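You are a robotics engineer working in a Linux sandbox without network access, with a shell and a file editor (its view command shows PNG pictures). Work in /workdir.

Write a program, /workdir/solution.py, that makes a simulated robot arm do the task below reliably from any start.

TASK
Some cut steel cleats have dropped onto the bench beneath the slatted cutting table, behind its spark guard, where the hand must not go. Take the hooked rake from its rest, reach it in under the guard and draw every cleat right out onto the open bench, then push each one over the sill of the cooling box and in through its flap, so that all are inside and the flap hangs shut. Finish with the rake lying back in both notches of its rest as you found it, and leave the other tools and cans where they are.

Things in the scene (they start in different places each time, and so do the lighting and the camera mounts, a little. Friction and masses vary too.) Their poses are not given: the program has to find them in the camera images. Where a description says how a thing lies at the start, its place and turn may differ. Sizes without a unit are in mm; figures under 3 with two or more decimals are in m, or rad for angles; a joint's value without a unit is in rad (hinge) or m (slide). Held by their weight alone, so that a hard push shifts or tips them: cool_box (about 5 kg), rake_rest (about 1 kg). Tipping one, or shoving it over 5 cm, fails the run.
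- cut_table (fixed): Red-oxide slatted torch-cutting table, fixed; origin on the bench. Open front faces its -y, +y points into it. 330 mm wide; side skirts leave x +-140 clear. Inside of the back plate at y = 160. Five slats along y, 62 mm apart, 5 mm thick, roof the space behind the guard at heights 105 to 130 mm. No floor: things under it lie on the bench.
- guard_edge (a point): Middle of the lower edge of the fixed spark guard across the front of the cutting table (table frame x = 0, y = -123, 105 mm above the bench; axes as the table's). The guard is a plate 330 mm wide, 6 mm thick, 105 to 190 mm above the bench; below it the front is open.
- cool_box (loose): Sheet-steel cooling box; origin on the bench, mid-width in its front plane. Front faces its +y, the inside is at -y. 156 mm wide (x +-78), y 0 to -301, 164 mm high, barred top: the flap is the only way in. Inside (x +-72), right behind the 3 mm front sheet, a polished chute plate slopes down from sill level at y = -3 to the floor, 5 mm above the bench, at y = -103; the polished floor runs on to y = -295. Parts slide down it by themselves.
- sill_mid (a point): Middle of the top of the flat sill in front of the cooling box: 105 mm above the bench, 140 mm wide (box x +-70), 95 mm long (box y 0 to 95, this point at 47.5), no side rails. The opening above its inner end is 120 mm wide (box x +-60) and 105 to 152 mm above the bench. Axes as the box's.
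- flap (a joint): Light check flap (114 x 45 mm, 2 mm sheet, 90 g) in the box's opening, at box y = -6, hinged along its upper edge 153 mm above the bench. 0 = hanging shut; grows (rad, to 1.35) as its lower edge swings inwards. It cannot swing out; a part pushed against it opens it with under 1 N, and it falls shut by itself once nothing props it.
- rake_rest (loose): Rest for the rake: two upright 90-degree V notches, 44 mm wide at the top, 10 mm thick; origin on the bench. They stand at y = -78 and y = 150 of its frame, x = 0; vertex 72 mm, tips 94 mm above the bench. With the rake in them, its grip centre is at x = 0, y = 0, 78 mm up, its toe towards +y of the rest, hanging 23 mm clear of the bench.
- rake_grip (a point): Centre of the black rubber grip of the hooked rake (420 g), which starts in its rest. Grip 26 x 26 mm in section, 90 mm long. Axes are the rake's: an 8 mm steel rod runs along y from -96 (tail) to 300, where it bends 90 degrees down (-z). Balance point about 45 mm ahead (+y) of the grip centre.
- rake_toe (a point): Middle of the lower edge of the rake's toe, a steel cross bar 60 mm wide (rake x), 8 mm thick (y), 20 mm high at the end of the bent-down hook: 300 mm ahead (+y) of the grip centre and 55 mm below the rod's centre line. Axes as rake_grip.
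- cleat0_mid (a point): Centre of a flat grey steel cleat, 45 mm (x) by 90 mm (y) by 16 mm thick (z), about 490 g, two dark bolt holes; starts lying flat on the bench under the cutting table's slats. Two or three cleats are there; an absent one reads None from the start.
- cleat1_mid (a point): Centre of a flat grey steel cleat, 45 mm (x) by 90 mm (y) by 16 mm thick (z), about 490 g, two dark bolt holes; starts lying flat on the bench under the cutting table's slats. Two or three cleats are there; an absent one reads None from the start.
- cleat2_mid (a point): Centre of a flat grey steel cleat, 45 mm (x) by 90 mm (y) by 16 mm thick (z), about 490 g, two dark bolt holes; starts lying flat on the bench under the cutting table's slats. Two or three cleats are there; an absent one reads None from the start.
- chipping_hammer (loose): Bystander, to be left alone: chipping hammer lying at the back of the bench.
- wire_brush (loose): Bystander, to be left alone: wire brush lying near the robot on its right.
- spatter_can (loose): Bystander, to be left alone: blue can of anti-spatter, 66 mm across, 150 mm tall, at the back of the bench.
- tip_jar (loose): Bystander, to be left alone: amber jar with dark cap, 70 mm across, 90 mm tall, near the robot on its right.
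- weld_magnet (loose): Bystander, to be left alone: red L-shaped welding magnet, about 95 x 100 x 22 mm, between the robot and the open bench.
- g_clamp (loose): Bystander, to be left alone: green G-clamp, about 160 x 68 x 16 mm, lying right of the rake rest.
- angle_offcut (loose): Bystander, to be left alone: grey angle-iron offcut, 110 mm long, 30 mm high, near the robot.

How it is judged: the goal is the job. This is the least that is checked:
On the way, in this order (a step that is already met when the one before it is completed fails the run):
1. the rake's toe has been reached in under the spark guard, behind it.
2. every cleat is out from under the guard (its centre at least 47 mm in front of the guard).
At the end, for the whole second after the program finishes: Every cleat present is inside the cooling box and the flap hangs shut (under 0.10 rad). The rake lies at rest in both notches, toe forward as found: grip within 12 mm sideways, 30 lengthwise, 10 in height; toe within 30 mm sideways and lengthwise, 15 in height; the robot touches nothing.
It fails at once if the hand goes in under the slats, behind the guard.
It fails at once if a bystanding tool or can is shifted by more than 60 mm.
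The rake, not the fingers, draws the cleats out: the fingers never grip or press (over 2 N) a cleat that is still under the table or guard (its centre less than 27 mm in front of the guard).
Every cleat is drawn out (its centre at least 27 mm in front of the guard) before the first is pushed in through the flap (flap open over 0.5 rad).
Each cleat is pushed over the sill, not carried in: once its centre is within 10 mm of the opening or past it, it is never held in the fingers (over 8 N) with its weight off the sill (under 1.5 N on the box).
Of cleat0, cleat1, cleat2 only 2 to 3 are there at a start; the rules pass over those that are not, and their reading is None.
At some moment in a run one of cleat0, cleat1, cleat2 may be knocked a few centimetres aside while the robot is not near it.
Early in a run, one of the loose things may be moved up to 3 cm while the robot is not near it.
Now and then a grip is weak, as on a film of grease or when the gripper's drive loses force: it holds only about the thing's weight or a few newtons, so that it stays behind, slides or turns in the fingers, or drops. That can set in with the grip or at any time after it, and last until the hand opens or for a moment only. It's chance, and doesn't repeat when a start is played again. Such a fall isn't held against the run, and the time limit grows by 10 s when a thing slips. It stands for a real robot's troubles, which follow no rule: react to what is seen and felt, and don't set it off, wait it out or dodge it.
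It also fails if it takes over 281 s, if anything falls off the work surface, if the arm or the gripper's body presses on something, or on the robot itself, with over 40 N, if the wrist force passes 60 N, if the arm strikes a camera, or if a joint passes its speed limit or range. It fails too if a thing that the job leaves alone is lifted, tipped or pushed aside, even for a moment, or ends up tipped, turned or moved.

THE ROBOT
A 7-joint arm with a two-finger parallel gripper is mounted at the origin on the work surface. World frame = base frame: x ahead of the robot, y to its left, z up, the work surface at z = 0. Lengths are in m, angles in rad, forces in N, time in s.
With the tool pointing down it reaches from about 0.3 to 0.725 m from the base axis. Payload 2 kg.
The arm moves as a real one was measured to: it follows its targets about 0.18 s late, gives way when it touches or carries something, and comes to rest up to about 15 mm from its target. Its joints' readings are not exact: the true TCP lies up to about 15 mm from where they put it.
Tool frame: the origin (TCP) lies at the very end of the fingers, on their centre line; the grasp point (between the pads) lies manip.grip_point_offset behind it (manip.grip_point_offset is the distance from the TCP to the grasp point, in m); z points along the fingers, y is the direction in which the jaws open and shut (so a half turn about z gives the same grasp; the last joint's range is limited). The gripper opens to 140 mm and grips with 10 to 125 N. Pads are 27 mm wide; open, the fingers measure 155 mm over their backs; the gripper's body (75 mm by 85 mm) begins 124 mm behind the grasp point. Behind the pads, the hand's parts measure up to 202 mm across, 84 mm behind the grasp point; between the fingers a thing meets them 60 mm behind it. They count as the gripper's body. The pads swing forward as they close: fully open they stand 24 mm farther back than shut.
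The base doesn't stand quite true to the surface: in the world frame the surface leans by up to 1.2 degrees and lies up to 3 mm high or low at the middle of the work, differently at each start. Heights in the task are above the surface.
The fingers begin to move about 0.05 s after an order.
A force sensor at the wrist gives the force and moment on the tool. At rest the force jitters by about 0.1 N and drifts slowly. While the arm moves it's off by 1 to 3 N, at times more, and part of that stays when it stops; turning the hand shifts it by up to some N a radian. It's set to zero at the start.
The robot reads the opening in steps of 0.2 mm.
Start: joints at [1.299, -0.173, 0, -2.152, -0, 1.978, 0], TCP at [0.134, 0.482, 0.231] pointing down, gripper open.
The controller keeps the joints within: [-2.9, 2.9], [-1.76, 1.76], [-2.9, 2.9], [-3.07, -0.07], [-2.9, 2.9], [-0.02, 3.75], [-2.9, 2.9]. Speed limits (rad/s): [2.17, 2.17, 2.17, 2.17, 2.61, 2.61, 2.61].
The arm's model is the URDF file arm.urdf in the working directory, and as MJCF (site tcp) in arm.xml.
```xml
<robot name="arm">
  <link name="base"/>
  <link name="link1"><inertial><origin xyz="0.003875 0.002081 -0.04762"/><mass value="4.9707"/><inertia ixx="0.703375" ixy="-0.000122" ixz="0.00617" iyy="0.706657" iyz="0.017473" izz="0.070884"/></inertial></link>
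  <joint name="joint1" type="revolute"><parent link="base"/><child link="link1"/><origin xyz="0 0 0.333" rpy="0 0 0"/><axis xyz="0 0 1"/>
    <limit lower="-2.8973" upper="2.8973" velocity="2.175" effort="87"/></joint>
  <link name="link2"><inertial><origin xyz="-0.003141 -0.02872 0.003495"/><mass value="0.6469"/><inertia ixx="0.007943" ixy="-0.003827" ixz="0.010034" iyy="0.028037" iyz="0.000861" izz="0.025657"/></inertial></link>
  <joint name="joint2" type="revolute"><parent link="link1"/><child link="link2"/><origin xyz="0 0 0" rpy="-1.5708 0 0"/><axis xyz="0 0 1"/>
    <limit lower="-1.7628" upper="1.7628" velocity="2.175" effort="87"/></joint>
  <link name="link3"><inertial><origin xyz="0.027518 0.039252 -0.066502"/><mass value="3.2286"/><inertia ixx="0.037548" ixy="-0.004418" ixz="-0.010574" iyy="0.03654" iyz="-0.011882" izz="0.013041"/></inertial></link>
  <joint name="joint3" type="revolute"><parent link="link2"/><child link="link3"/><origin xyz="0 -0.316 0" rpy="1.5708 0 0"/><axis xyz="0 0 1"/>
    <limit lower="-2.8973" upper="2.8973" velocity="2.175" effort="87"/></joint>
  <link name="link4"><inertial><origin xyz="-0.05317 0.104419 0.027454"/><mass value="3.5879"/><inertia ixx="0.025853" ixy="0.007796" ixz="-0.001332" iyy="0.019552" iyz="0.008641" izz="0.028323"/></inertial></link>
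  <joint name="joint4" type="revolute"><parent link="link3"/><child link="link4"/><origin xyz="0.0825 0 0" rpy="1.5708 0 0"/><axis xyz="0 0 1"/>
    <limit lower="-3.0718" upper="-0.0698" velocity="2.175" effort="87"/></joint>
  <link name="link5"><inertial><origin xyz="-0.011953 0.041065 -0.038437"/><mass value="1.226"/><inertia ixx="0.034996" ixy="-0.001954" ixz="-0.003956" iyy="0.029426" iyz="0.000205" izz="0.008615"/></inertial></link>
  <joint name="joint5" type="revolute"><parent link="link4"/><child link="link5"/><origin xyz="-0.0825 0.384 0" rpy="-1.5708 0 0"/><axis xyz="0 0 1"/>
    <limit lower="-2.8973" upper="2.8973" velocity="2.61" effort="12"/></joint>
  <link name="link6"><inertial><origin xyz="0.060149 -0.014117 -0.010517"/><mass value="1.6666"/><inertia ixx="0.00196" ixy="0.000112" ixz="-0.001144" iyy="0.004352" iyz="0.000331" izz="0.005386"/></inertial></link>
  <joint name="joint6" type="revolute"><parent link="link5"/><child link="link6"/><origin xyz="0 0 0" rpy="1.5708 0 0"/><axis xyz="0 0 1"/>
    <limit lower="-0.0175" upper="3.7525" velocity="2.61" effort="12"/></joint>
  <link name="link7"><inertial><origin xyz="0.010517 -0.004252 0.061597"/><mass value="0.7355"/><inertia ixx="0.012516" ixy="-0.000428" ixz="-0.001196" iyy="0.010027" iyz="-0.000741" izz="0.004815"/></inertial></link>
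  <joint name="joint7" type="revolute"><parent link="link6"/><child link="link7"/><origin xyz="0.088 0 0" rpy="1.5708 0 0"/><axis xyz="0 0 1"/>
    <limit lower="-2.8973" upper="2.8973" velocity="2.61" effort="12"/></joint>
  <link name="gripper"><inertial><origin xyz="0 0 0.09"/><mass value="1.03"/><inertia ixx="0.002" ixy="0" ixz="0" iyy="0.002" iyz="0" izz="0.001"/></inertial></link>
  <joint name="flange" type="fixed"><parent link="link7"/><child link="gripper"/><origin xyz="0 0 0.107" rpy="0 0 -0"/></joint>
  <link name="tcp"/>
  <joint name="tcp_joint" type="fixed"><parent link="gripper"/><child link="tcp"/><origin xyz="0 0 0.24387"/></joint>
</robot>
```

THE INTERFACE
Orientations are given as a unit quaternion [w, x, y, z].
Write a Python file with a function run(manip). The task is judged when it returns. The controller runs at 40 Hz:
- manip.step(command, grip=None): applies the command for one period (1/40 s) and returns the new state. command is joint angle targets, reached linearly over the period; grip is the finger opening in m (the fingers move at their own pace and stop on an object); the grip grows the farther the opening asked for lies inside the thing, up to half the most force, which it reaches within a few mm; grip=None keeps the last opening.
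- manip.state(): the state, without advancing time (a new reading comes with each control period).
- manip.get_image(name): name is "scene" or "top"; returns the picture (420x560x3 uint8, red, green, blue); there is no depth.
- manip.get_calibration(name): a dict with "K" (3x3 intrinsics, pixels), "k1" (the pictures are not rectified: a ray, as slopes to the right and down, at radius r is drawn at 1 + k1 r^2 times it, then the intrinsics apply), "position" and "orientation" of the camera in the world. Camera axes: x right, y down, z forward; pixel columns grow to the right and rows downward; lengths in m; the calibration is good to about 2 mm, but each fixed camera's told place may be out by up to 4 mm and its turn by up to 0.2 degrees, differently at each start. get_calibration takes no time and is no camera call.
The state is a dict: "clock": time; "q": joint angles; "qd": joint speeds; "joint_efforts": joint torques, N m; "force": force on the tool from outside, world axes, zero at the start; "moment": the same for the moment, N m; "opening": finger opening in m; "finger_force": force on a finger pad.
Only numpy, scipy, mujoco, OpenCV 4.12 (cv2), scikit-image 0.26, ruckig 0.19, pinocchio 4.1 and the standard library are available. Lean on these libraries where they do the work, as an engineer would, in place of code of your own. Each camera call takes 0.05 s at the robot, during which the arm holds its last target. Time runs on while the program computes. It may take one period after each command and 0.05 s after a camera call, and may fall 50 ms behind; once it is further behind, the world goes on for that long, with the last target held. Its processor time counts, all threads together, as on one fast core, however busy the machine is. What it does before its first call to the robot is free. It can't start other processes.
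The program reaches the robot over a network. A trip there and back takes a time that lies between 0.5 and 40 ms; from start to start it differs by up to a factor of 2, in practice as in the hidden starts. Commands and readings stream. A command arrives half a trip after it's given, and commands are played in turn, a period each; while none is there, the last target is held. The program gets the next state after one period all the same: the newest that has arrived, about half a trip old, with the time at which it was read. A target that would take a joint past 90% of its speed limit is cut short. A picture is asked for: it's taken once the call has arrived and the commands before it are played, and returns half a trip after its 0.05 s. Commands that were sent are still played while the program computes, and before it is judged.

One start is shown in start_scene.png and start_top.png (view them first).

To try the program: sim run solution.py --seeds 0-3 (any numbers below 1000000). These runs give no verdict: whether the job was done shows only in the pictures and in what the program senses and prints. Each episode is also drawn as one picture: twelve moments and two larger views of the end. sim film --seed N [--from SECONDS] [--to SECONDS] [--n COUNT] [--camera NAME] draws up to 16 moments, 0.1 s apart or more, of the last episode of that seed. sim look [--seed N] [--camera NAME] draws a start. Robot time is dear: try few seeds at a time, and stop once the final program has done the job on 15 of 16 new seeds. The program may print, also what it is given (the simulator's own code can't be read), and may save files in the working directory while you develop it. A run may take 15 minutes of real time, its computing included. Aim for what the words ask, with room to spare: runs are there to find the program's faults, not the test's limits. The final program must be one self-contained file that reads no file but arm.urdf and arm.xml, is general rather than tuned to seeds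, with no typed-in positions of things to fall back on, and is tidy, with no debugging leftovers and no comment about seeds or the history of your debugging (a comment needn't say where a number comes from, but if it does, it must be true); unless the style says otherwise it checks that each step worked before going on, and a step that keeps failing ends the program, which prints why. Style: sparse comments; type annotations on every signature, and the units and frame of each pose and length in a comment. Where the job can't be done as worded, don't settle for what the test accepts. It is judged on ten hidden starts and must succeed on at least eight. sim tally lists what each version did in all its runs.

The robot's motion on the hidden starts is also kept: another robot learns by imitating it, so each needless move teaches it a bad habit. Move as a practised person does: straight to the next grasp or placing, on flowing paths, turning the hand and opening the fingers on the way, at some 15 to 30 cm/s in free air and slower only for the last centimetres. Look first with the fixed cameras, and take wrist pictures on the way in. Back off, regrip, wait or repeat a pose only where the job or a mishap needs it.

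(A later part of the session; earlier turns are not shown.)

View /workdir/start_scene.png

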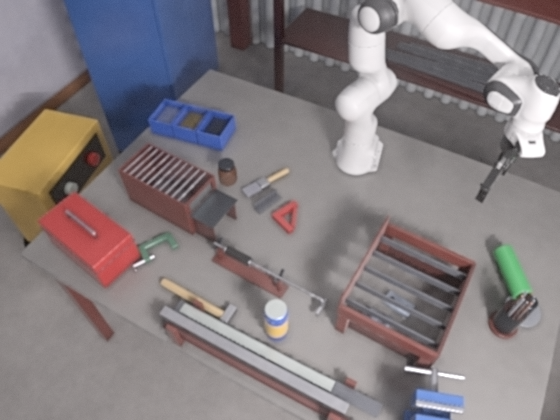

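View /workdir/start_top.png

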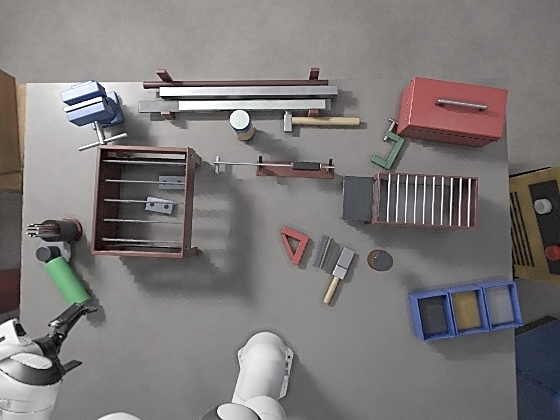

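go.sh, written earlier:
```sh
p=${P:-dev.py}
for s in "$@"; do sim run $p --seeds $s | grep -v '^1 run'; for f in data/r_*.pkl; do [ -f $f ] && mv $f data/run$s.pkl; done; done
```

```bash
cd /workdir && cat src/a_head.py src/c_arm.py
```

```bash
cd /workdir && cat src/b_vision.py
```

```bash
cd /workdir && head -c 29000 src/d_task.py
```

```bash
cd /workdir && tail -c +29001 src/d_task.py; cat dev.py go.sh plot.py; sim tally
```

```text
"""Rake steel cleats out from under a cutting table and push them into the cooling box.

Lengths are in m, angles in rad, forces in N, times in s. A pose is a 4x4 matrix. Poses and
points are in the bench frame (the world frame laid on the bench, so that z is the height above
it) unless a comment names another frame.
"""
from __future__ import annotations

from collections import deque
from collections.abc import Callable, Iterable, Sequence
from copy import copy
from dataclasses import dataclass
from itertools import product
from typing import Any

import cv2
import mujoco
import numpy as np
from scipy.ndimage import gaussian_filter1d
from scipy.spatial.transform import Rotation

Array = np.ndarray

# Shapes are lists of boxes (x0, x1, y0, y1, z0, z1), m, in the thing's own frame.
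TABLE = np.array([
    [-165, 165, -126, -120, 105, 190],
    [-165, -155, -120, 170, 105, 152], [155, 165, -120, 170, 105, 152],
    [-165, 165, 160, 170, 0, 152],
    [-165, -140, -120, -96, 0, 105], [140, 165, -120, -96, 0, 105],
    [-165, -140, 140, 170, 0, 105], [140, 165, 140, 170, 0, 105],
    [-144, -140, -96, 140, 0, 90], [140, 144, -96, 140, 0, 90]]) / 1000
SLATS = np.array([[x - 2.5, x + 2.5, -120, 160, 105, 130] for x in range(-124, 125, 62)]) / 1000
BOX = np.array([[-78, 78, -301, 0, 0, 164], [-70, 70, 0, 95, 101, 105],
                [-64, -60, 0, 90, 0, 101], [60, 64, 0, 90, 0, 101]]) / 1000
REST = np.array([[-25, 25, -98, 170, 0, 8]]) / 1000
NOTCHES = np.array([[-26, 26, -83, -73, 0, 96], [-26, 26, 145, 155, 0, 96]]) / 1000
GRIP = np.array([[-13, 13, -45, 45, -13, 13]]) / 1000
STEEL = np.array([[-4, 4, -96, 304, -4, 4], [-4, 4, 296, 304, -35, 0],
                  [-30, 30, 296, 304, -55, -35]]) / 1000
CLEAT = np.array([[-22.5, 22.5, -45, 45, 0, 16]]) / 1000
MAGNET = np.array([[-45, 45, -70, 70, 0, 22]]) / 1000


class Failure(Exception):
    """A step of the job could not be done."""


# ---------------------------------------------------------------- geometry

def pose(position: Sequence[float] = (0, 0, 0), rotvec: Sequence[float] = (0, 0, 0)) -> Array:
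    matrix = np.eye(4)
    matrix[:3, :3] = cv2.Rodrigues(np.array(rotvec, float))[0]
    matrix[:3, 3] = position
    return matrix


def flat(x: float, y: float, yaw: float, z: float = 0.0) -> Array:
    return pose((x, y, z), (0, 0, yaw))


def inv(matrix: Array) -> Array:
    return np.linalg.inv(matrix)


def apply(matrix: Array, points: Array | Sequence[float]) -> Array:
    return np.asarray(points) @ matrix[:3, :3].T + matrix[:3, 3]


def rotvec_of(matrix: Array) -> Array:
    return Rotation.from_matrix(matrix[:3, :3]).as_rotvec()


def yaw_of(matrix: Array) -> float:
    """Turn about z that the frame's y axis has from the bench's y axis."""
    return float(np.arctan2(-matrix[0, 1], matrix[1, 1]))


def wrap(angle: float, period: float = 2 * np.pi) -> float:
    return (angle + period / 2) % period - period / 2


def unit(vectors: Array) -> Array:
    return vectors / (np.linalg.norm(vectors, axis=-1, keepdims=True) + 1e-12)


def corners(boxes: Array) -> Array:
    return boxes[:, np.array(list(product((0, 1), (2, 3), (4, 5))))]


def blocked(eye: Array, points: Array, boxes: Array, reach: float = np.inf) -> Array:
    """Whether each ray from `eye` meets a box within `reach` times the way to its point."""
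    rate = 1 / (points - eye + 1e-12)[:, None, :]
    a, b = (boxes[:, 0::2] - eye) * rate, (boxes[:, 1::2] - eye) * rate
    enter, leave = np.minimum(a, b).max(-1), np.maximum(a, b).min(-1)
    return ((enter < leave) & (enter < reach)).any(-1)


def jacobian(function: Callable[[Array], Array], x: Array) -> tuple[Array, Array]:
    value = function(x)
    return value, np.stack([(function(x + 1e-5 * e) - value) / 1e-5 for e in np.eye(len(x))], -1)




# ---------------------------------------------------------------- the arm

PERIOD = 0.025
# The arm's impedance and friction, as identified from its joint torques: per joint, and at the flange.
JOINT_STIFFNESS = np.array([40.0, 30, 50, 25, 35, 25, 10])
JOINT_DAMPING = np.array([4.0, 6, 5, 5, 3, 2, 1])
FLANGE_STIFFNESS = np.array([400.0] * 3 + [15.0] * 3)
FLANGE_DAMPING = np.array([37.0] * 3 + [2.0] * 3)
FRICTION = np.array([0.5, 1.0, 0.5, 0.75, 0.38, 0.47, 0.5])
TOOL_LENGTH = 0.24387
DELAY = 4  # periods from a command to its effect in the readings
DRIVEN = [0, 1, 3, 4, 5, 6]  # the elbow stays upright
SMOOTHING = np.hanning(21)[1:-1] / np.hanning(21).sum()
NO_OFFSET = np.eye(4)

Leg = tuple[Array, float]  # a pose to pass through, and the speed on the way to it, m/s


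class Arm:
    """Flowing Cartesian motion, with a running estimate of the error in the joint readings."""

    def __init__(self, manip: Any) -> None:
        self.manip = manip
        self.model = mujoco.MjModel.from_xml_path("arm.xml")
        self.data = mujoco.MjData(self.model)
        self.state = manip.state()
        self.base = np.eye(4)  # pose of the robot's base
        self.error = np.zeros(13)  # base shift (m) and turn (rad), then joint offsets (rad)
        self.covariance = np.diag(np.r_[[0.003] * 3, [0.003] * 3, [0.007] * 7] ** 2)
        self.grip = self.state["opening"]
        self.load = np.zeros(4)  # weight carried (N), and where it acts (m, tool frame)
        self.bias = np.zeros(7)  # joint torques, N m
        self.pressing = False
        self.wrenches = deque([self.wrench()] * 24, maxlen=24)
        self.rest_at(self.state["q"])

    def rest_at(self, q: Array) -> None:
        self.coming = deque([np.array(q)] * len(SMOOTHING), maxlen=len(SMOOTHING))
        self.planned = deque([np.array(q)] * (DELAY + 3), maxlen=DELAY + 3)

    def kinematics(self, q: Array) -> tuple[Array, Array]:
        """Tool pose and Jacobian of the nominal arm, world frame."""
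        self.data.qpos[:] = q
        mujoco.mj_kinematics(self.model, self.data)
        mujoco.mj_comPos(self.model, self.data)
        tool, jac = np.eye(4), np.zeros((6, 7))
        tool[:3, :3], tool[:3, 3] = self.data.site_xmat[0].reshape(3, 3), self.data.site_xpos[0]
        mujoco.mj_jacSite(self.model, self.data, jac[:3], jac[3:], 0)
        return tool, jac

    def tool_at(self, q: Array, error: Array) -> Array:
        return self.base @ pose(error[:3], error[3:6]) @ self.kinematics(q + error[6:])[0]

    def tool(self) -> Array:
        return self.tool_at(self.state["q"], self.error)

    def goal(self) -> Array:
        return self.tool_at(self.coming[-1], self.error)

    def solve(self, tool: Array, q: Array, rounds: int = 2) -> Array:
        wanted = inv(self.base @ pose(self.error[:3], self.error[3:6])) @ tool
        q = q + self.error[6:]
        for _ in range(rounds):
            now, jac = self.kinematics(q)
            gap = np.r_[wanted[:3, 3] - now[:3, 3], rotvec_of(wanted @ inv(now))]
            jac = jac[:, DRIVEN]
            q[DRIVEN] += np.clip(np.linalg.solve(jac.T @ jac + 1e-5 * np.eye(6), jac.T @ gap), -0.3, 0.3)
        limits = self.model.jnt_range
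        return np.clip(q - self.error[6:], limits[:, 0] + 0.08, limits[:, 1] - 0.08)

    def learn(self, observe: Callable[[Array], Array], seen: Array, noise: float) -> bool:
        """Kalman update from something seen or felt of the tool pose; False if it is implausible."""
        expected, h = jacobian(lambda error: observe(self.tool_at(self.state["q"], error)), self.error)
        self.covariance = self.covariance + np.diag(np.r_[[0.001] * 3, [0] * 10] ** 2)  # what offsets cannot explain
        spread = np.linalg.inv(h @ self.covariance @ h.T + noise ** 2 * np.eye(len(seen)))
        if (seen - expected) @ spread @ (seen - expected) > 25:
            return False
        gain = self.covariance @ h.T @ spread
        self.error = self.error + gain @ (seen - expected)
        self.covariance = self.covariance - gain @ h @ self.covariance
        return True

    def hulls(self) -> list[Array]:
        """Point sets whose outlines cover the arm and the hand."""
        tool = self.tool()
        joints = apply(self.base, self.data.xpos[[2, 4, 5, 7]])
        axis = tool[:3, 2]
        side = self.base[:3, :3] @ self.data.xaxis[5]
        ball = unit(np.array([p for p in product((-1, 0, 1), repeat=3) if any(p)], float))
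        limbs = [(joints[0], joints[1], 0.12), (joints[1], joints[2] + 0.04 * side, 0.11),
                 (joints[2], joints[3], 0.075), (joints[3] - 0.05 * axis, joints[3] + 0.07 * axis, 0.065)]
        hand = apply(tool, corners(np.vstack(finger_boxes(self.state["opening"]))))
        return [np.vstack([a + r * ball, b + r * ball]) for a, b, r in limbs] + list(hand)

    def wrench(self) -> Array:
        """Force and moment at the wrist, less the moment that comes of tilting the hand and its load."""
        axis = self.kinematics(self.state["q"])[0][:3, 2]
        tilting = np.cross(axis, (0, 0, -2.15 - 0.38 * self.load[0]))
        return np.r_[self.state["force"], self.state["moment"] - tilting]

    def felt(self, count: int = 3) -> Array:
        """Mean force and moment over the last periods, world axes."""
        return np.mean(list(self.wrenches)[-count:], axis=0)

    def rise(self) -> Array:
        """Change of force and moment over the last half second."""
        return self.felt(2) - np.median(list(self.wrenches)[:16], axis=0)

    def tick(self, q: Array) -> None:
        """One period: smooths the targets, and leads them by what the arm's springs will give way."""
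        self.coming.append(q)
        self.planned.append(SMOOTHING @ np.array(self.coming))
        before, now, after = list(self.planned)[-3:]
        speed, acceleration = (after - before) / (2 * PERIOD), (after - 2 * now + before) / PERIOD ** 2
        lag = self.planned[-2 - DELAY] - self.state["q"]
        along = (self.planned[-1 - DELAY] - self.planned[-3 - DELAY]) / 2
        lag -= along * np.clip(lag @ along / (along @ along + 1e-12), -1, 1)  # the delay varies
        tool, jac = self.kinematics(now)
        mujoco.mj_makeM(self.model, self.data)
        torque = np.zeros(7)
        mujoco.mj_mulM(self.model, self.data, torque, acceleration)
        lift = np.array([0, 0, self.load[0]])
        torque += jac.T @ np.r_[lift, np.cross(tool[:3, :3] @ self.load[1:], lift)]
        jac[:3] += np.cross(jac[3:].T, -TOOL_LENGTH * tool[:3, 2]).T
        stiffness = np.diag(JOINT_STIFFNESS) + (jac.T * FLANGE_STIFFNESS) @ jac
        damping = np.diag(JOINT_DAMPING) + (jac.T * FLANGE_DAMPING) @ jac
        if not self.pressing:
            self.bias = np.clip(self.bias + 1.5 * PERIOD * stiffness @ lag, -2 * FRICTION, 2 * FRICTION)
        torque += damping @ speed + self.bias + 0.9 * FRICTION * np.tanh((speed + 5 * lag) / 0.015)
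        self.state = self.manip.step(now + np.linalg.solve(stiffness, torque) + 0.5 * lag, self.grip)
        self.wrenches.append(self.wrench())

    def wait(self, seconds: float, until: Callable[[], bool] | None = None) -> bool:
        for _ in range(round(seconds / PERIOD)):
            self.tick(self.coming[-1])
            if until and until():
                return True
        return False

    def settle(self, until: Callable[[], bool] | None = None) -> bool:
        """Lets the motion run out; stops short and returns True once `until` holds."""
        stopped = self.wait((len(SMOOTHING) + DELAY - 3) * PERIOD, until)
        if stopped:
            self.halt()
        return stopped

    def halt(self) -> None:
        q = np.array(self.state["q"])
        q[2] = self.coming[-1][2]
        self.rest_at(self.solve(self.tool(), q))

    def move(self, legs: Sequence[Leg], carried: Array = NO_OFFSET,
             until: Callable[[], bool] | None = None) -> bool:
        """Leads the frame `carried` (given in the tool frame) along the legs.

        Returns while the motion is still under way, so that the next one blends in; stops short
        and returns True once `until` holds.
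        """
        start, back = self.goal() @ carried, inv(carried)
        poses = [start] + [frame for frame, _ in legs]
        knots = np.array([np.r_[p[:3, 3], rotvec_of(p @ inv(start))] for p in poses])
        hand = np.array([(p @ back)[:3, 3] for p in poses])
        spans = np.diff(np.c_[knots, hand], axis=0).reshape(-1, 3, 3)
        lengths = (np.linalg.norm(spans, axis=2) * [1, 0.25, 1]).max(1)
        times = np.r_[0, np.cumsum(lengths / [speed for _, speed in legs] + 1e-6)]
        for t in np.linspace(0, times[-1], max(1, round(times[-1] / PERIOD)) + 1)[1:]:
            point = np.array([np.interp(t, times, column) for column in knots.T])
            frame = pose(rotvec=point[3:]) @ start
            frame[:3, 3] = point[:3]
            self.tick(self.solve(frame @ back, self.coming[-1]))
            if until and until():
                self.halt()
                return True
        return False
```

```text
# ---------------------------------------------------------------- pictures

@dataclass
class Camera:
    frame: Array  # pose of the camera: x right, y down, z forward
    intrinsics: Array  # pixels
    k1: float

    @staticmethod
    def told(calibration: dict[str, Any]) -> Camera:
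        """The camera as its calibration places it, in the world frame."""
        frame = pose(calibration["position"])
        frame[:3, :3] = Rotation.from_quat(np.roll(calibration["orientation"], -1)).as_matrix()
        return Camera(frame, np.asarray(calibration["K"]), calibration["k1"])

    def at(self, frame: Array) -> Camera:
        return Camera(frame, self.intrinsics, self.k1)

    @property
    def eye(self) -> Array:
        return self.frame[:3, 3]

    def project(self, points: Array) -> Array:
        local = (points - self.eye) @ self.frame[:3, :3]
        slope = local[..., :2] / local[..., 2:]
        slope = slope * (1 + self.k1 * np.minimum((slope ** 2).sum(-1, keepdims=True), 1.5))
        return slope * np.diag(self.intrinsics)[:2] + self.intrinsics[:2, 2]


def sample(image: Array, pixels: Array) -> Array:
    grid = pixels.astype(np.float32).reshape(-1, pixels.shape[-2], 2)
    return cv2.remap(image, grid, None, cv2.INTER_LINEAR).reshape(pixels.shape[:-1])


class View:
    """One picture as brightness and colour channels, with a mask of what nothing hides."""

    def __init__(self, camera: Camera, picture: Array) -> None:
        self.camera = camera
        rgb = picture.astype(np.float32)
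        grey = cv2.cvtColor(rgb, cv2.COLOR_RGB2GRAY)
        level = cv2.GaussianBlur(grey, (0, 0), 1.2) + 20
        red, blue = (rgb[..., 0] - rgb[..., 1]) / level, (rgb[..., 2] - rgb[..., 0]) / level
        red, blue = red - np.median(red[::4, ::4]), blue - np.median(blue[::4, ::4])
        self.channels = {"light": grey / np.median(grey[::4, ::4]), "red": np.clip(red / 0.12, 0, 1),
                         "blue": np.clip(blue / 0.1, -0.3, 1.3), "rust": (rgb[..., 0] - rgb[..., 1]) / 40}
        self.clear = np.ones(grey.shape, np.float32)

    def without(self, hulls: Iterable[Array]) -> View:
        """The same picture with the outline of each set of points masked."""
        view = copy(self)
        view.clear = self.clear.copy()
        for hull in hulls:
            pixels = np.rint(self.camera.project(hull) * 8).astype(np.int32)
            cv2.fillConvexPoly(view.clear, cv2.convexHull(pixels), 0, shift=3)
        return view


@dataclass
class Patch:
    """Part of a template: the mean of a channel over some rectangles, times a weight."""
    channel: str
    weight: float
    areas: Sequence[Sequence[float]]  # (x0, x1, y0, y1), m, in the thing's frame


def border(x0: float, x1: float, y0: float, y1: float, width: float) -> list[Sequence[float]]:
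    return [(x0 - width, x0, y0, y1), (x1, x1 + width, y0, y1),
            (x0, x1, y0 - width, y0), (x0, x1, y1, y1 + width)]


def search(view: View, template: Sequence[Patch], height: float, region: Sequence[float],
           yaws: Array, step: float, count: int = 1) -> list[tuple[float, Array]]:
    """Best scores and poses of a level template at `height`; region is (x0, x1, y0, y1)."""
    reach = max(np.hypot(np.abs(a[:2]).max(), np.abs(a[2:]).max())
                for patch in template for a in np.array(patch.areas))
    n = int(reach / step) + 1
    xs = np.arange(region[0] - n * step, region[1] + (n + 0.5) * step, step)
    ys = np.arange(region[2] - n * step, region[3] + (n + 0.5) * step, step)
    grid = np.stack([*np.meshgrid(xs, ys), np.full((len(ys), len(xs)), height)], -1)
    pixels = view.camera.project(grid)
    clear = sample(view.clear, pixels)
    maps = {p.channel: sample(view.channels[p.channel], pixels) * clear for p in template}
    scores = np.zeros((len(yaws), len(ys) - 2 * n, len(xs) - 2 * n), np.float32)
    fine = 4
    for score, yaw in zip(scores, yaws):
        turn = flat(0, 0, yaw)[:2, :2] * fine / step
        for patch in template:
            kernel = np.zeros(((2 * n + 1) * fine,) * 2, np.float32)
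            for x0, x1, y0, y1 in patch.areas:
                quad = np.array([(x0, y0), (x1, y0), (x1, y1), (x0, y1)]) @ turn.T
                cv2.fillConvexPoly(kernel, np.rint(quad + (len(kernel) - 1) / 2).astype(np.int32), 1)
            kernel = cv2.resize(kernel, (2 * n + 1,) * 2, interpolation=cv2.INTER_AREA)
            kernel /= kernel.sum()
            seen = cv2.matchTemplate(clear, kernel, cv2.TM_CCORR)
            total = cv2.matchTemplate(maps[patch.channel], kernel, cv2.TM_CCORR)
            score += patch.weight * total / np.maximum(seen, 0.01) - 10 * np.maximum(0.3 - seen, 0)
    found = []
    for _ in range(count):
        k, j, i = np.unravel_index(scores.argmax(), scores.shape)
        best = flat(xs[i + n], ys[j + n], yaws[k])
        found.append((float(scores[k, j, i]), best))
        local = np.abs(apply(inv(best), grid[n:-n, n:-n]))
        scores[:, (local[..., 0] < 0.04) & (local[..., 1] < 0.06)] = -np.inf
    return found


def around(frame: Array, radius: float) -> tuple[float, float, float, float]:
    x, y = frame[:2, 3]
    return x - radius, x + radius, y - radius, y + radius


@dataclass
class Outline:
    """Silhouette points of a thing in its own frame, with the outward direction at each."""
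    points: Array
    outward: Array

    @staticmethod
    def of(boxes: Array, frame: Array, camera: Camera, spacing: float = 0.01,
           others: Array | None = None) -> Outline:
        """The silhouette of the boxes, less what adjoins the `others` in the same frame."""
        eye = apply(inv(frame), camera.eye)
        points, along = [], []
        for box, axis in product(corners(boxes), range(3)):
            bit = 4 >> axis
            count = int((box[bit, axis] - box[0, axis]) / spacing)
            shares = (np.arange(count)[:, None] + 0.5) / max(count, 1)
            for i in (i for i in range(8) if not i & bit):
                points.append(box[i] + shares * (box[i + bit] - box[i]))
                along.append(np.tile(np.eye(3)[axis], (count, 1)))
        points = np.vstack(points)
        side = unit(np.cross(np.vstack(along), points - eye))
        points, side = np.vstack([points, points]), np.vstack([side, -side])
        solid = boxes if others is None else np.vstack([boxes, others])
        for offset in (0.0005, 0.004, 0.008):
            keep = ~blocked(eye, points + offset * side, solid)
            points, side = points[keep], side[keep]
        return Outline(points, side)

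    def pixels(self, frame: Array, camera: Camera) -> tuple[Array, Array]:
        """Pixels and outward image normals."""
        at = camera.project(apply(frame, self.points))
        return at, unit(camera.project(apply(frame, self.points + 0.001 * self.outward)) - at)


def find_edges(view: View, channel: str, sign: int, pixels: Array, normals: Array,
               reach: float) -> tuple[Array, Array]:
    """Strongest edge within `reach` pixels along each normal, and a weight for it.

    The channel rises outwards for sign 1, falls for -1 and may do either for 0.
    """
    offsets = np.arange(-reach - 0.5, reach + 0.51, 0.25)
    line = pixels[:, None] + offsets[:, None] * normals[:, None]
    image = view.channels[channel]
    slope = sample(image, line + 0.75 * normals[:, None]) - sample(image, line - 0.75 * normals[:, None])
    slope = gaussian_filter1d(slope, 1.5, axis=1)
    slope = sign * slope if sign else np.abs(slope)
    peak = (slope[:, 1:-1] > slope[:, :-2]) & (slope[:, 1:-1] >= slope[:, 2:])
    merit = peak * slope[:, 1:-1] * np.exp(-0.5 * (offsets[1:-1] / reach) ** 2)
    rows, k = np.arange(len(pixels)), merit.argmax(1) + 1
    a, b, c = slope[rows, k - 1], slope[rows, k], slope[rows, k + 1]
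    shift = offsets[k] + 0.25 * np.clip(0.5 * (a - c) / (a - 2 * b + c - 1e-9), -1, 1)
    weight = np.clip(merit.max(1) / 0.12 - 0.25, 0, 1) * (sample(view.clear, line).min(1) > 0.99)
    return pixels + shift[:, None] * normals, weight


@dataclass
class Target:
    """An outline to be fitted in one view; `place` gives its pose and camera for parameters."""
    view: View
    outline: Outline
    place: Callable[[Array], tuple[Array, Camera]]
    coarse: tuple[str, int]  # channel and sign for the first, wide passes
    fine: tuple[str, int]  # and for the last ones


def fit(targets: Sequence[Target], sigma: Array, reaches: Sequence[float]) -> tuple[Array, Array]:
    """Parameters, zero-mean with spread `sigma`, that lay the outlines on the pictures' edges.

    Also returns the share of each outline's unhidden part that found its edge.
    """
    x = np.zeros(len(sigma))
    support = np.zeros(len(targets))
    for reach in reaches:
        rows, gaps, weights, visible = [], [], [], []
        for target in targets:
            def project(y: Array, target: Target = target) -> Array:
                frame, camera = target.place(y)
                return camera.project(apply(frame, target.outline.points))
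            pixels, normals = target.outline.pixels(*target.place(x))
            channel, sign = target.coarse if reach > 2 else target.fine
            edges, weight = find_edges(target.view, channel, sign, pixels, normals, reach)
            rows.append(np.einsum("ni,nik->nk", normals, jacobian(project, x)[1]))
            gaps.append(((edges - pixels) * normals).sum(1))
            weights.append(weight)
            visible.append(max(sample(target.view.clear, pixels).sum(), 0.4 * len(pixels)))
        a, gap, weight = np.vstack(rows), np.concatenate(gaps), np.concatenate(weights)
        change = np.zeros_like(x)
        for scale in (reach, reach / 2, reach / 4, reach / 4):
            w = weight / (1 + ((gap - a @ change) / scale) ** 2)
            change = np.linalg.solve((a.T * w) @ a + np.diag(sigma ** -2.0), (a.T * w) @ gap - x / sigma ** 2)
        x = x + change
        support = np.array([np.sum((w > 0.2) & (np.abs(g - r @ change) < 1))
                            for r, g, w in zip(rows, gaps, weights)]) / visible
    return x, support


TABLE_LOOK = [Patch("red", 1, border(-0.155, 0.155, -0.12, 0.16, 0.012)),
              Patch("red", -0.5, border(-0.18, 0.18, -0.165, 0.185, 0.012)),
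              Patch("red", -0.5, [(-0.11, 0.11, -0.1, 0.08)])]
BOX_LOOK = [Patch("red", 1, border(-0.07, 0.07, -0.293, -0.008, 0.008)),
            Patch("red", -1, border(-0.09, 0.09, -0.313, 0.035, 0.012)),
            Patch("red", -0.5, [(-0.05, 0.05, -0.2, -0.04)]),
            Patch("blue", 0.25, [(-0.05, 0.05, 0.03, 0.095)])]
REST_LOOK = [Patch("red", 1, [(-0.022, 0.022, -0.095, 0.167)]),
             Patch("red", -1, border(-0.032, 0.032, -0.105, 0.177, 0.02))]
REACH = 0.74
WORKSPACE = (0.2, REACH, -0.6, 0.6)


def find_fixture(view: View, name: str, template: Sequence[Patch], height: float,
                 region: Sequence[float], yaws: Array, step: float) -> Array:
    score, frame = search(view, template, height, region, yaws, step)[0]
    if score < 0.35:
        raise Failure(f"cannot see the {name}")
    return search(view, template, height, around(frame, 0.012),
                  yaw_of(frame) + np.linspace(-0.08, 0.08, 7), 0.004)[0][1]


def survey(top: View, scene: View) -> tuple[Array, list[Array]]:
    """Finds the table, box and rest, and from them the bench and both cameras' true poses.

    The views' cameras come in the world frame and leave in the bench frame. Returns the
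    robot base's pose and the three fixtures' poses.
    """
    turn = np.radians(np.arange(0, 360, 7.5))
    box = find_fixture(top, "cooling box", BOX_LOOK, 0.164, WORKSPACE, turn, 0.01)
    facing = np.radians(np.arange(-60, 61, 7.5)) + yaw_of(box)
    table = find_fixture(top, "cutting table", TABLE_LOOK, 0.155, WORKSPACE, facing, 0.01)
    rest = find_fixture(top, "rake rest", REST_LOOK, 0.008, WORKSPACE, facing, 0.01)
    frames = [table, box, rest]
    middle = pose((table[:3, 3] + box[:3, 3]) / 2)
    views, told = (top, scene), (top.camera, scene.camera)

    def base(x: Array) -> Array:
        return middle @ pose((0, 0, x[0]), (x[1], x[2], 0)) @ inv(middle)

    def place(x: Array, thing: int, eye: int) -> tuple[Array, Camera]:
        error = x[3 + 6 * eye:9 + 6 * eye]
        return (frames[thing] @ flat(*x[15 + 3 * thing:18 + 3 * thing]),
                told[eye].at(base(x) @ told[eye].frame @ pose(error[:3], error[3:])))

    targets = [Target(views[e], Outline.of(shape, frames[t], told[e], others=other),
                      lambda x, t=t, e=e: place(x, t, e), ("rust", -1), ("rust", -1) if t == 2 else ("light", 0))
               for t, (shape, other) in enumerate(((TABLE, TABLE_INSIDE), (BOX, None), (REST, REST_ABOVE)))
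               for e in (0, 1)]
    targets += [Target(views[e], Outline.of(GRIP + [0, 0, 0, 0, 0.078, 0.078], rest, told[e], 0.006),
                       lambda x, e=e: place(x, 2, e), ("light", 1), ("light", 1)) for e in (0, 1)]
    sigma = np.r_[0.002, 0.012, 0.012, np.tile([0.002] * 3 + [0.0017] * 3, 2), np.tile([0.02, 0.02, 0.1], 3)]
    x, support = fit(targets, sigma, (6, 4, 3, 2.5, 1.25, 1))
    if support[::2].min() < 0.3:
        raise Failure("the fixtures do not match their outlines")
    top.camera, scene.camera = place(x, 0, 0)[1], place(x, 0, 1)[1]
    survey.dbg = x, support, targets
    return base(x), [place(x, t, 0)[0] for t in range(3)]


TABLE_INSIDE = np.array([[-163, 163, -120, 168, 105, 149], [-142, 142, -96, 160, 0, 105]]) / 1000
REST_ABOVE = np.vstack([NOTCHES[:, :] * [0.3, 0.3, 1, 1, 1, 1], np.vstack([GRIP, STEEL]) + [0, 0, 0, 0, 0.078, 0.078]])


def pad_setback(opening: float) -> float:
    """How far the fingers' ends stand behind the TCP, m; they swing on 0.1 m links."""
    return 0.1 * (1 - np.sqrt(1 - (opening / 0.2 - 0.049) ** 2))


def finger_boxes(opening: float) -> tuple[Array, Array]:
    """The pads' ends, and the rest of the hand, in the tool frame."""
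    half, end = opening / 2, -pad_setback(opening)
    pads = np.array([[-0.0135, 0.0135, half, half + 0.0075, end - 0.04, end]])
    links = np.array([[-0.0135, 0.0135, half, half + 0.02, end - 0.075, end - 0.04],
                      [-0.018, 0.018, half * 0.6, half * 0.6 + 0.045, -0.11, end - 0.07],
                      [-0.018, 0.018, 0, half * 0.5 + 0.062, -0.15, -0.1],
                      [-0.0375, 0.0375, 0, 0.0425, -0.244, -0.143]])
    return tuple(np.vstack([b, b[:, [0, 1, 3, 2, 4, 5]] * [1, 1, -1, -1, 1, 1]]) for b in (pads, links))


def find_fingers(view: View, tool: Array, opening: float, reach: float) -> Array | None:
    """Pixel of the TCP, from the dark pads' outline within `reach` pixels of where `tool` puts it."""
    pads, links = finger_boxes(opening)
    shown = tool @ pose((0, 0, -0.006))  # the fingers touch this far beyond where they are seen to end
    pixels, normals = Outline.of(pads, shown, view.camera, 0.003, links).pixels(shown, view.camera)
    steps = np.arange(-reach, reach + 0.01, 0.25)
    shifts = np.stack(np.meshgrid(steps, steps), -1).reshape(-1, 1, 2)
    inner, outer = (sample(view.channels["light"], pixels + shifts + s * normals) for s in (-0.9, 0.9))
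    score = np.tanh(4 * (outer - inner) / (outer + inner + 0.2)).mean(1)
    best = score.argmax()
    find_fingers.dbg = score[best], score[np.linalg.norm(shifts[:, 0] - shifts[best], axis=1) > 2.5].max(), shifts[best, 0], pixels + shifts[best]
    if score[best] < 0.35:
        return None
    return view.camera.project(tool[:3, 3]) + shifts[best, 0]


CLEAT_LOOK = [Patch("blue", 1, [(-0.02, 0.02, -0.043, 0.043)]),
              Patch("blue", -1, border(-0.026, 0.026, -0.048, 0.048, 0.009))]
SILL_LOOK = [Patch("light", 1, [(-0.018, 0.018, -0.043, 0.043)]),
             Patch("light", -1, border(-0.027, 0.027, -0.04, 0.04, 0.012)[:2])]
HOLES = np.array([(0, -0.024, 0.016), (0, 0.024, 0.016)])  # cleat frame
HOLES_LOOK = [Patch("light", -0.5, [(-0.005, 0.005, y - 0.005, y + 0.005) for y in HOLES[:, 1]]),
              Patch("light", 0.5, [(-0.017, 0.017, -0.012, 0.012)])]
CIRCLE = np.array([(np.cos(a), np.sin(a), 0) for a in np.arange(12) * np.pi / 6])
HOLE_RIMS = Outline(np.vstack([hole + 0.0075 * CIRCLE for hole in HOLES]), np.vstack([CIRCLE, CIRCLE]))


def find_cleats(view: View, template: Sequence[Patch], region: Sequence[float], count: int,
                least: float, floor: float = 0.0) -> list[Array]:
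    """Poses (middle of the underside) of cleats that lie flat, `floor` above the bench, best first."""
    cleats = []
    yaws = np.radians(np.arange(-90, 90, 7.5))
    find_cleats.dbg = []
    for score, frame in search(view, template, floor + 0.016, region, yaws, 0.004, count):
        find_cleats.dbg.append(score)
        if score > least:
            frame[2, 3] = floor
            face = Outline.of(CLEAT + [0, 0, 0, 0, 0.015, 0], frame, view.camera, 0.005)

            def place(x: Array, frame: Array = frame) -> tuple[Array, Camera]:
                return frame @ flat(*x), view.camera
            targets = [Target(view, face, place, ("light", 0), ("light", 0)),
                       Target(view, HOLE_RIMS, place, ("light", 1), ("light", 1))]
            cleats.append(frame @ flat(*fit(targets, np.array([0.003, 0.003, 0.08]), (2, 1.5, 1))[0]))
    return cleats


def hole_contrast(view: View, cleat: Array) -> float:
    """How much darker than the steel all round it the fainter unhidden bolt hole is, as a share."""
    pixels = view.camera.project(apply(cleat, HOLES[:, None] + np.vstack([(0, 0, 0), 0.014 * CIRCLE])))
    light = sample(view.channels["light"], pixels)[sample(view.clear, pixels).mean(1) > 0.8]
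    return float((1 - light[:, 0] / np.sort(light[:, 1:], axis=1)[:, 1]).min()) if len(light) else 0.0


def find_drilled(view: View, region: Sequence[float], contrast: float) -> list[Array]:
    """Cleats in the open, told from other steel by their holes."""
    found = find_cleats(view, CLEAT_LOOK + HOLES_LOOK, region, 6, 0.5)
    find_drilled.dbg = [(round(s, 2), round(hole_contrast(view, c), 2)) for s, c in zip(find_cleats.dbg, found)]
    return [cleat for cleat in found if hole_contrast(view, cleat) > contrast]


def find_magnet(view: View, region: Sequence[float]) -> Array | None:
    """Boxes that cover the bright red thing lying in a region."""
    step = 0.004
    xs, ys = np.arange(region[0], region[1], step), np.arange(region[2], region[3], step)
    pixels = view.camera.project(np.stack([*np.meshgrid(xs, ys), np.full((len(ys), len(xs)), 0.018)], -1))
    red = (sample(view.channels["rust"], pixels) > 1.1) & (sample(view.clear, pixels) > 0.5)
    blobs = cv2.findContours(red.astype(np.uint8), cv2.RETR_EXTERNAL, cv2.CHAIN_APPROX_SIMPLE)[0]
    blobs = [b for b in blobs if 0.004 < cv2.contourArea(cv2.convexHull(b)) * step ** 2 < 0.012]
    if not blobs:
        return None
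    shape = cv2.fillConvexPoly(np.zeros(red.shape, np.uint8), cv2.convexHull(max(blobs, key=cv2.contourArea)), 1)
    strips = [(xs[i], xs[i] + 5 * step, *ys[shape[:, i:i + 6].any(1)][[0, -1]], 0, 0.022)
              for i in np.flatnonzero(shape.any(0))[::5]]
    return np.array(strips)


def line_points(start: Sequence[float], end: Sequence[float], count: int) -> Array:
    """Points along a line, and beside each the next point 1 mm on."""
    points = np.linspace(start, end, count)
    return np.stack([points, points + 0.001 * unit(points[-1] - points[0])])


RAKE_LINES = np.concatenate([line_points((0, 0.06, 0), (0, 0.296, 0), 24), line_points((0, -0.092, 0), (0, -0.055, 0), 4),
                             line_points((0, 0.3, -0.008), (0, 0.3, -0.03), 3),
                             line_points((-0.026, 0.3, -0.04), (0.026, 0.3, -0.04), 10),
                             line_points((0, -0.038, 0), (0, 0.038, 0), 10)], axis=1)


def ridge(left: Array, middle: Array, right: Array) -> Array:
    return middle - 0.75 * np.maximum(left, right) - 0.25 * np.minimum(left, right)


def rake_scores(view: View, frames: Array) -> Array:
    """How well the picture shows thin steel and a dark grip where each rake pose would put them."""
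    points = np.einsum("nij,akj->anki", frames[:, :3, :3], RAKE_LINES) + frames[:, None, :3, 3]
    at, on = view.camera.project(points)
    along = unit(on - at)
    across = along[..., ::-1] * [1, -1]
    seen = sample(view.clear, at)

    def crest(channel: str, part: slice, width: float, sign: int) -> Array:
        return ridge(*(sign * sample(view.channels[channel], at[:, part] + s * across[:, part]) for s in (-width, 0, width)))

    steel, grip = slice(0, -10), slice(-10, None)
    shine = crest("light", steel, 2.0, 1)
    merit = np.tanh(np.maximum(shine, -0.4 * shine) / 0.12 + np.maximum(crest("blue", steel, 3.5, 1), 0) / 0.25)
    dark = np.tanh(crest("light", grip, 6.0, -1) / 0.3)
    ends = sum(np.tanh((sample(view.channels["light"], at[:, k] + 3.5 * s * along[:, k])
                        - sample(view.channels["light"], at[:, k] + 0.5 * s * along[:, k])) / 0.4) * seen[:, k]
               for k, s in ((-10, -1), (-1, 1)))
    return ((merit * seen[:, steel]).sum(1) + (dark * seen[:, grip]).sum(1) + 4 * ends) / (at.shape[1] + 8)


def track_rake(views: Sequence[View], frame: Array, sigma: Sequence[float], pivot: float = 0.0) -> tuple[float, Array]:
    """Best score and pose of the rake near `frame`, by the cross-entropy method.

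    `sigma` is the spread of shifts (m) along and turns (rad) about the rake's axes, the turns
    being about the point `pivot` m ahead of the grip's centre.
    """
    random = np.random.default_rng(0)
    mean, spread = np.zeros(6), np.diag(sigma)
    for count in (600, 250, 200, 150, 150):
        x = mean + random.standard_normal((count, 6)) @ spread
        x[0] = mean
        moves = np.tile(np.eye(4), (count, 1, 1))
        moves[:, :3, :3], moves[:, :3, 3] = Rotation.from_rotvec(x[:, 3:]).as_matrix(), x[:, :3]
        frames = frame @ pose((0, pivot, 0)) @ moves @ pose((0, -pivot, 0))
        scores = sum(rake_scores(view, frames) for view in views) / len(views) - 0.003 * ((x / sigma) ** 2).sum(1)
        elite = np.argsort(-scores)[:20]
        mean = x[elite[0]]
        spread = np.linalg.cholesky(np.cov(x[elite].T) + np.diag(np.square(sigma)) * 1e-3).T
    return float(scores[elite[0]]), frames[elite[0]]


def centre_on_grip(views: Sequence[View], rake: Array) -> Array:
    """Slides the rake's pose along its rod to where the grip's two ends are seen."""
    ys = np.arange(-0.08, 0.0801, 0.001)
    strip = np.array([[(x, y, 0.008) for x in (-0.006, 0, 0.006)] for y in ys])
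    edges = 0.0
    for view in views:
        pixels = view.camera.project(apply(rake, strip))
        light = np.log(sample(view.channels["light"], pixels).mean(1) + 0.1)
        edges += np.gradient(gaussian_filter1d(light, 2)) * sample(view.clear, pixels).min(1)
    return rake @ pose((0, ys[45:-45][np.argmax(edges[90:] - edges[:-90])], 0))


def scan_for_rake(top: View, near: Array) -> list[Array]:
    """The likeliest poses of a level rake, 30 mm up, whose place and heading are roughly those of `near`."""
    xs, ys = np.arange(-0.15, 0.15, 0.0017), np.arange(-0.26, 0.46, 0.004)
    grid = np.stack([*np.meshgrid(xs, ys), np.zeros((len(ys), len(xs)))], -1).astype(np.float32)
    along = np.arange(-0.1, 0.3, 0.004)[:, None]
    rod, grip = ((np.abs(along - 0.12) < 0.2) & (np.abs(along) > 0.055)) / 70, (np.abs(along) < 0.04) / 50
    peaks = []
    for turn in np.arange(-0.6, 0.6, 0.014):
        frame = flat(*near[:2, 3], yaw_of(near) + turn, 0.03)
        points = apply(frame, grid)
        pixels = top.camera.project(points)
        light, clear = sample(top.channels["light"], pixels), sample(top.clear, pixels)
        shine = np.tanh(ridge(np.roll(light, 4, 1), light, np.roll(light, -4, 1)) / 0.15)
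        dark = np.tanh(ridge(-np.roll(light, 12, 1), -light, -np.roll(light, -12, 1)) / 0.3)
        score = sum(cv2.matchTemplate(image * clear, kernel.astype(np.float32), cv2.TM_CCORR)
                    for image, kernel in ((shine, rod), (dark, grip)))
        score[points[25:25 + len(score), :, 0] > REACH] = -1
        j, i = np.unravel_index(score[:, 12:-12].argmax(), score[:, 12:-12].shape)
        peaks.append((score[j, i + 12], frame @ pose((xs[i + 12], ys[j + 25], 0))))
    found: list[Array] = []
    for _, frame in sorted(peaks, key=lambda peak: -peak[0]):
        if all(np.abs(apply(inv(other) @ frame, [(0, 0, 0), (0, 0.3, 0)])[:, 0]).max() > 0.025 for other in found):
            found.append(frame)
    return found[:3]


def find_rake(top: View, scene: View, near: Array) -> tuple[float, Array]:
    """Score and pose of a rake that has come to lie on its toe or its side, roughly at `near`."""
    views = (top, scene)
    height, pitch, turn = np.array(list(product(np.arange(0.013, 0.09, 0.008), np.arange(-0.15, 0.4, 0.035),
                                                np.arange(-0.08, 0.081, 0.016)))).T
    found = []
    for level in scan_for_rake(top, near):
        level = centre_on_grip([top], level)
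        frames = np.tile(np.eye(4), (len(height), 1, 1))
        frames[:, :3, 3] = level[:3, 3] + np.outer(height - 0.03, top.camera.eye - level[:3, 3]) / (top.camera.eye[2] - 0.03)
        frames[:, :3, :3] = Rotation.from_euler("ZX", np.c_[yaw_of(level) + turn, pitch]).as_matrix()
        scores = sum(rake_scores(view, frames) for view in views) - 9 * (height + 0.3 * pitch < 0.015)
        grip = np.einsum("nij,kj->nki", frames[:, :3, :3], RAKE_LINES[0, -10:]) + frames[:, None, :3, 3]
        scores -= sample(cv2.GaussianBlur(scene.channels["light"], (0, 0), 1.5), scene.camera.project(grip)).mean(1)
        scores += 0.08 * (height + 0.3 * pitch > 0.05)  # it nearly always lands on its toe
        rake = centre_on_grip(views, frames[scores.argmax()])
        found.append(track_rake(views, rake, (0.003, 0.001, 0.004, 0.02, 0.02, 0.015)))
    score, rake = max(found, key=lambda result: result[0])
    if rake[2, 3] < 0.03:  # the grip's rear edge is on the bench
        pitch = (apply(rake, (0, 0.15, 0))[2] - 0.013) / 0.195
        rake = flat(*rake[:2, 3], yaw_of(rake), 0.013 + 0.045 * pitch) @ pose(rotvec=(pitch, 0, 0))
        score, rake = track_rake(views, rake, (0.002, 0.001, 0.0005, 0.02, 0.02, 0.01), -0.045)
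    sides = [track_rake(views, rake @ pose(rotvec=(0, roll, 0)), (0.002, 0.001, 0.002, 0.01, 0.15, 0.01)) for roll in (-np.pi / 2, np.pi / 2)]
    side_score, side = max(sides, key=lambda result: result[0])
    too_low_to_stand = apply(rake, (0, 0.3, 0))[2] < 0.042
    return (side_score, side) if too_low_to_stand or side_score > score + 0.07 else (score, rake)
```

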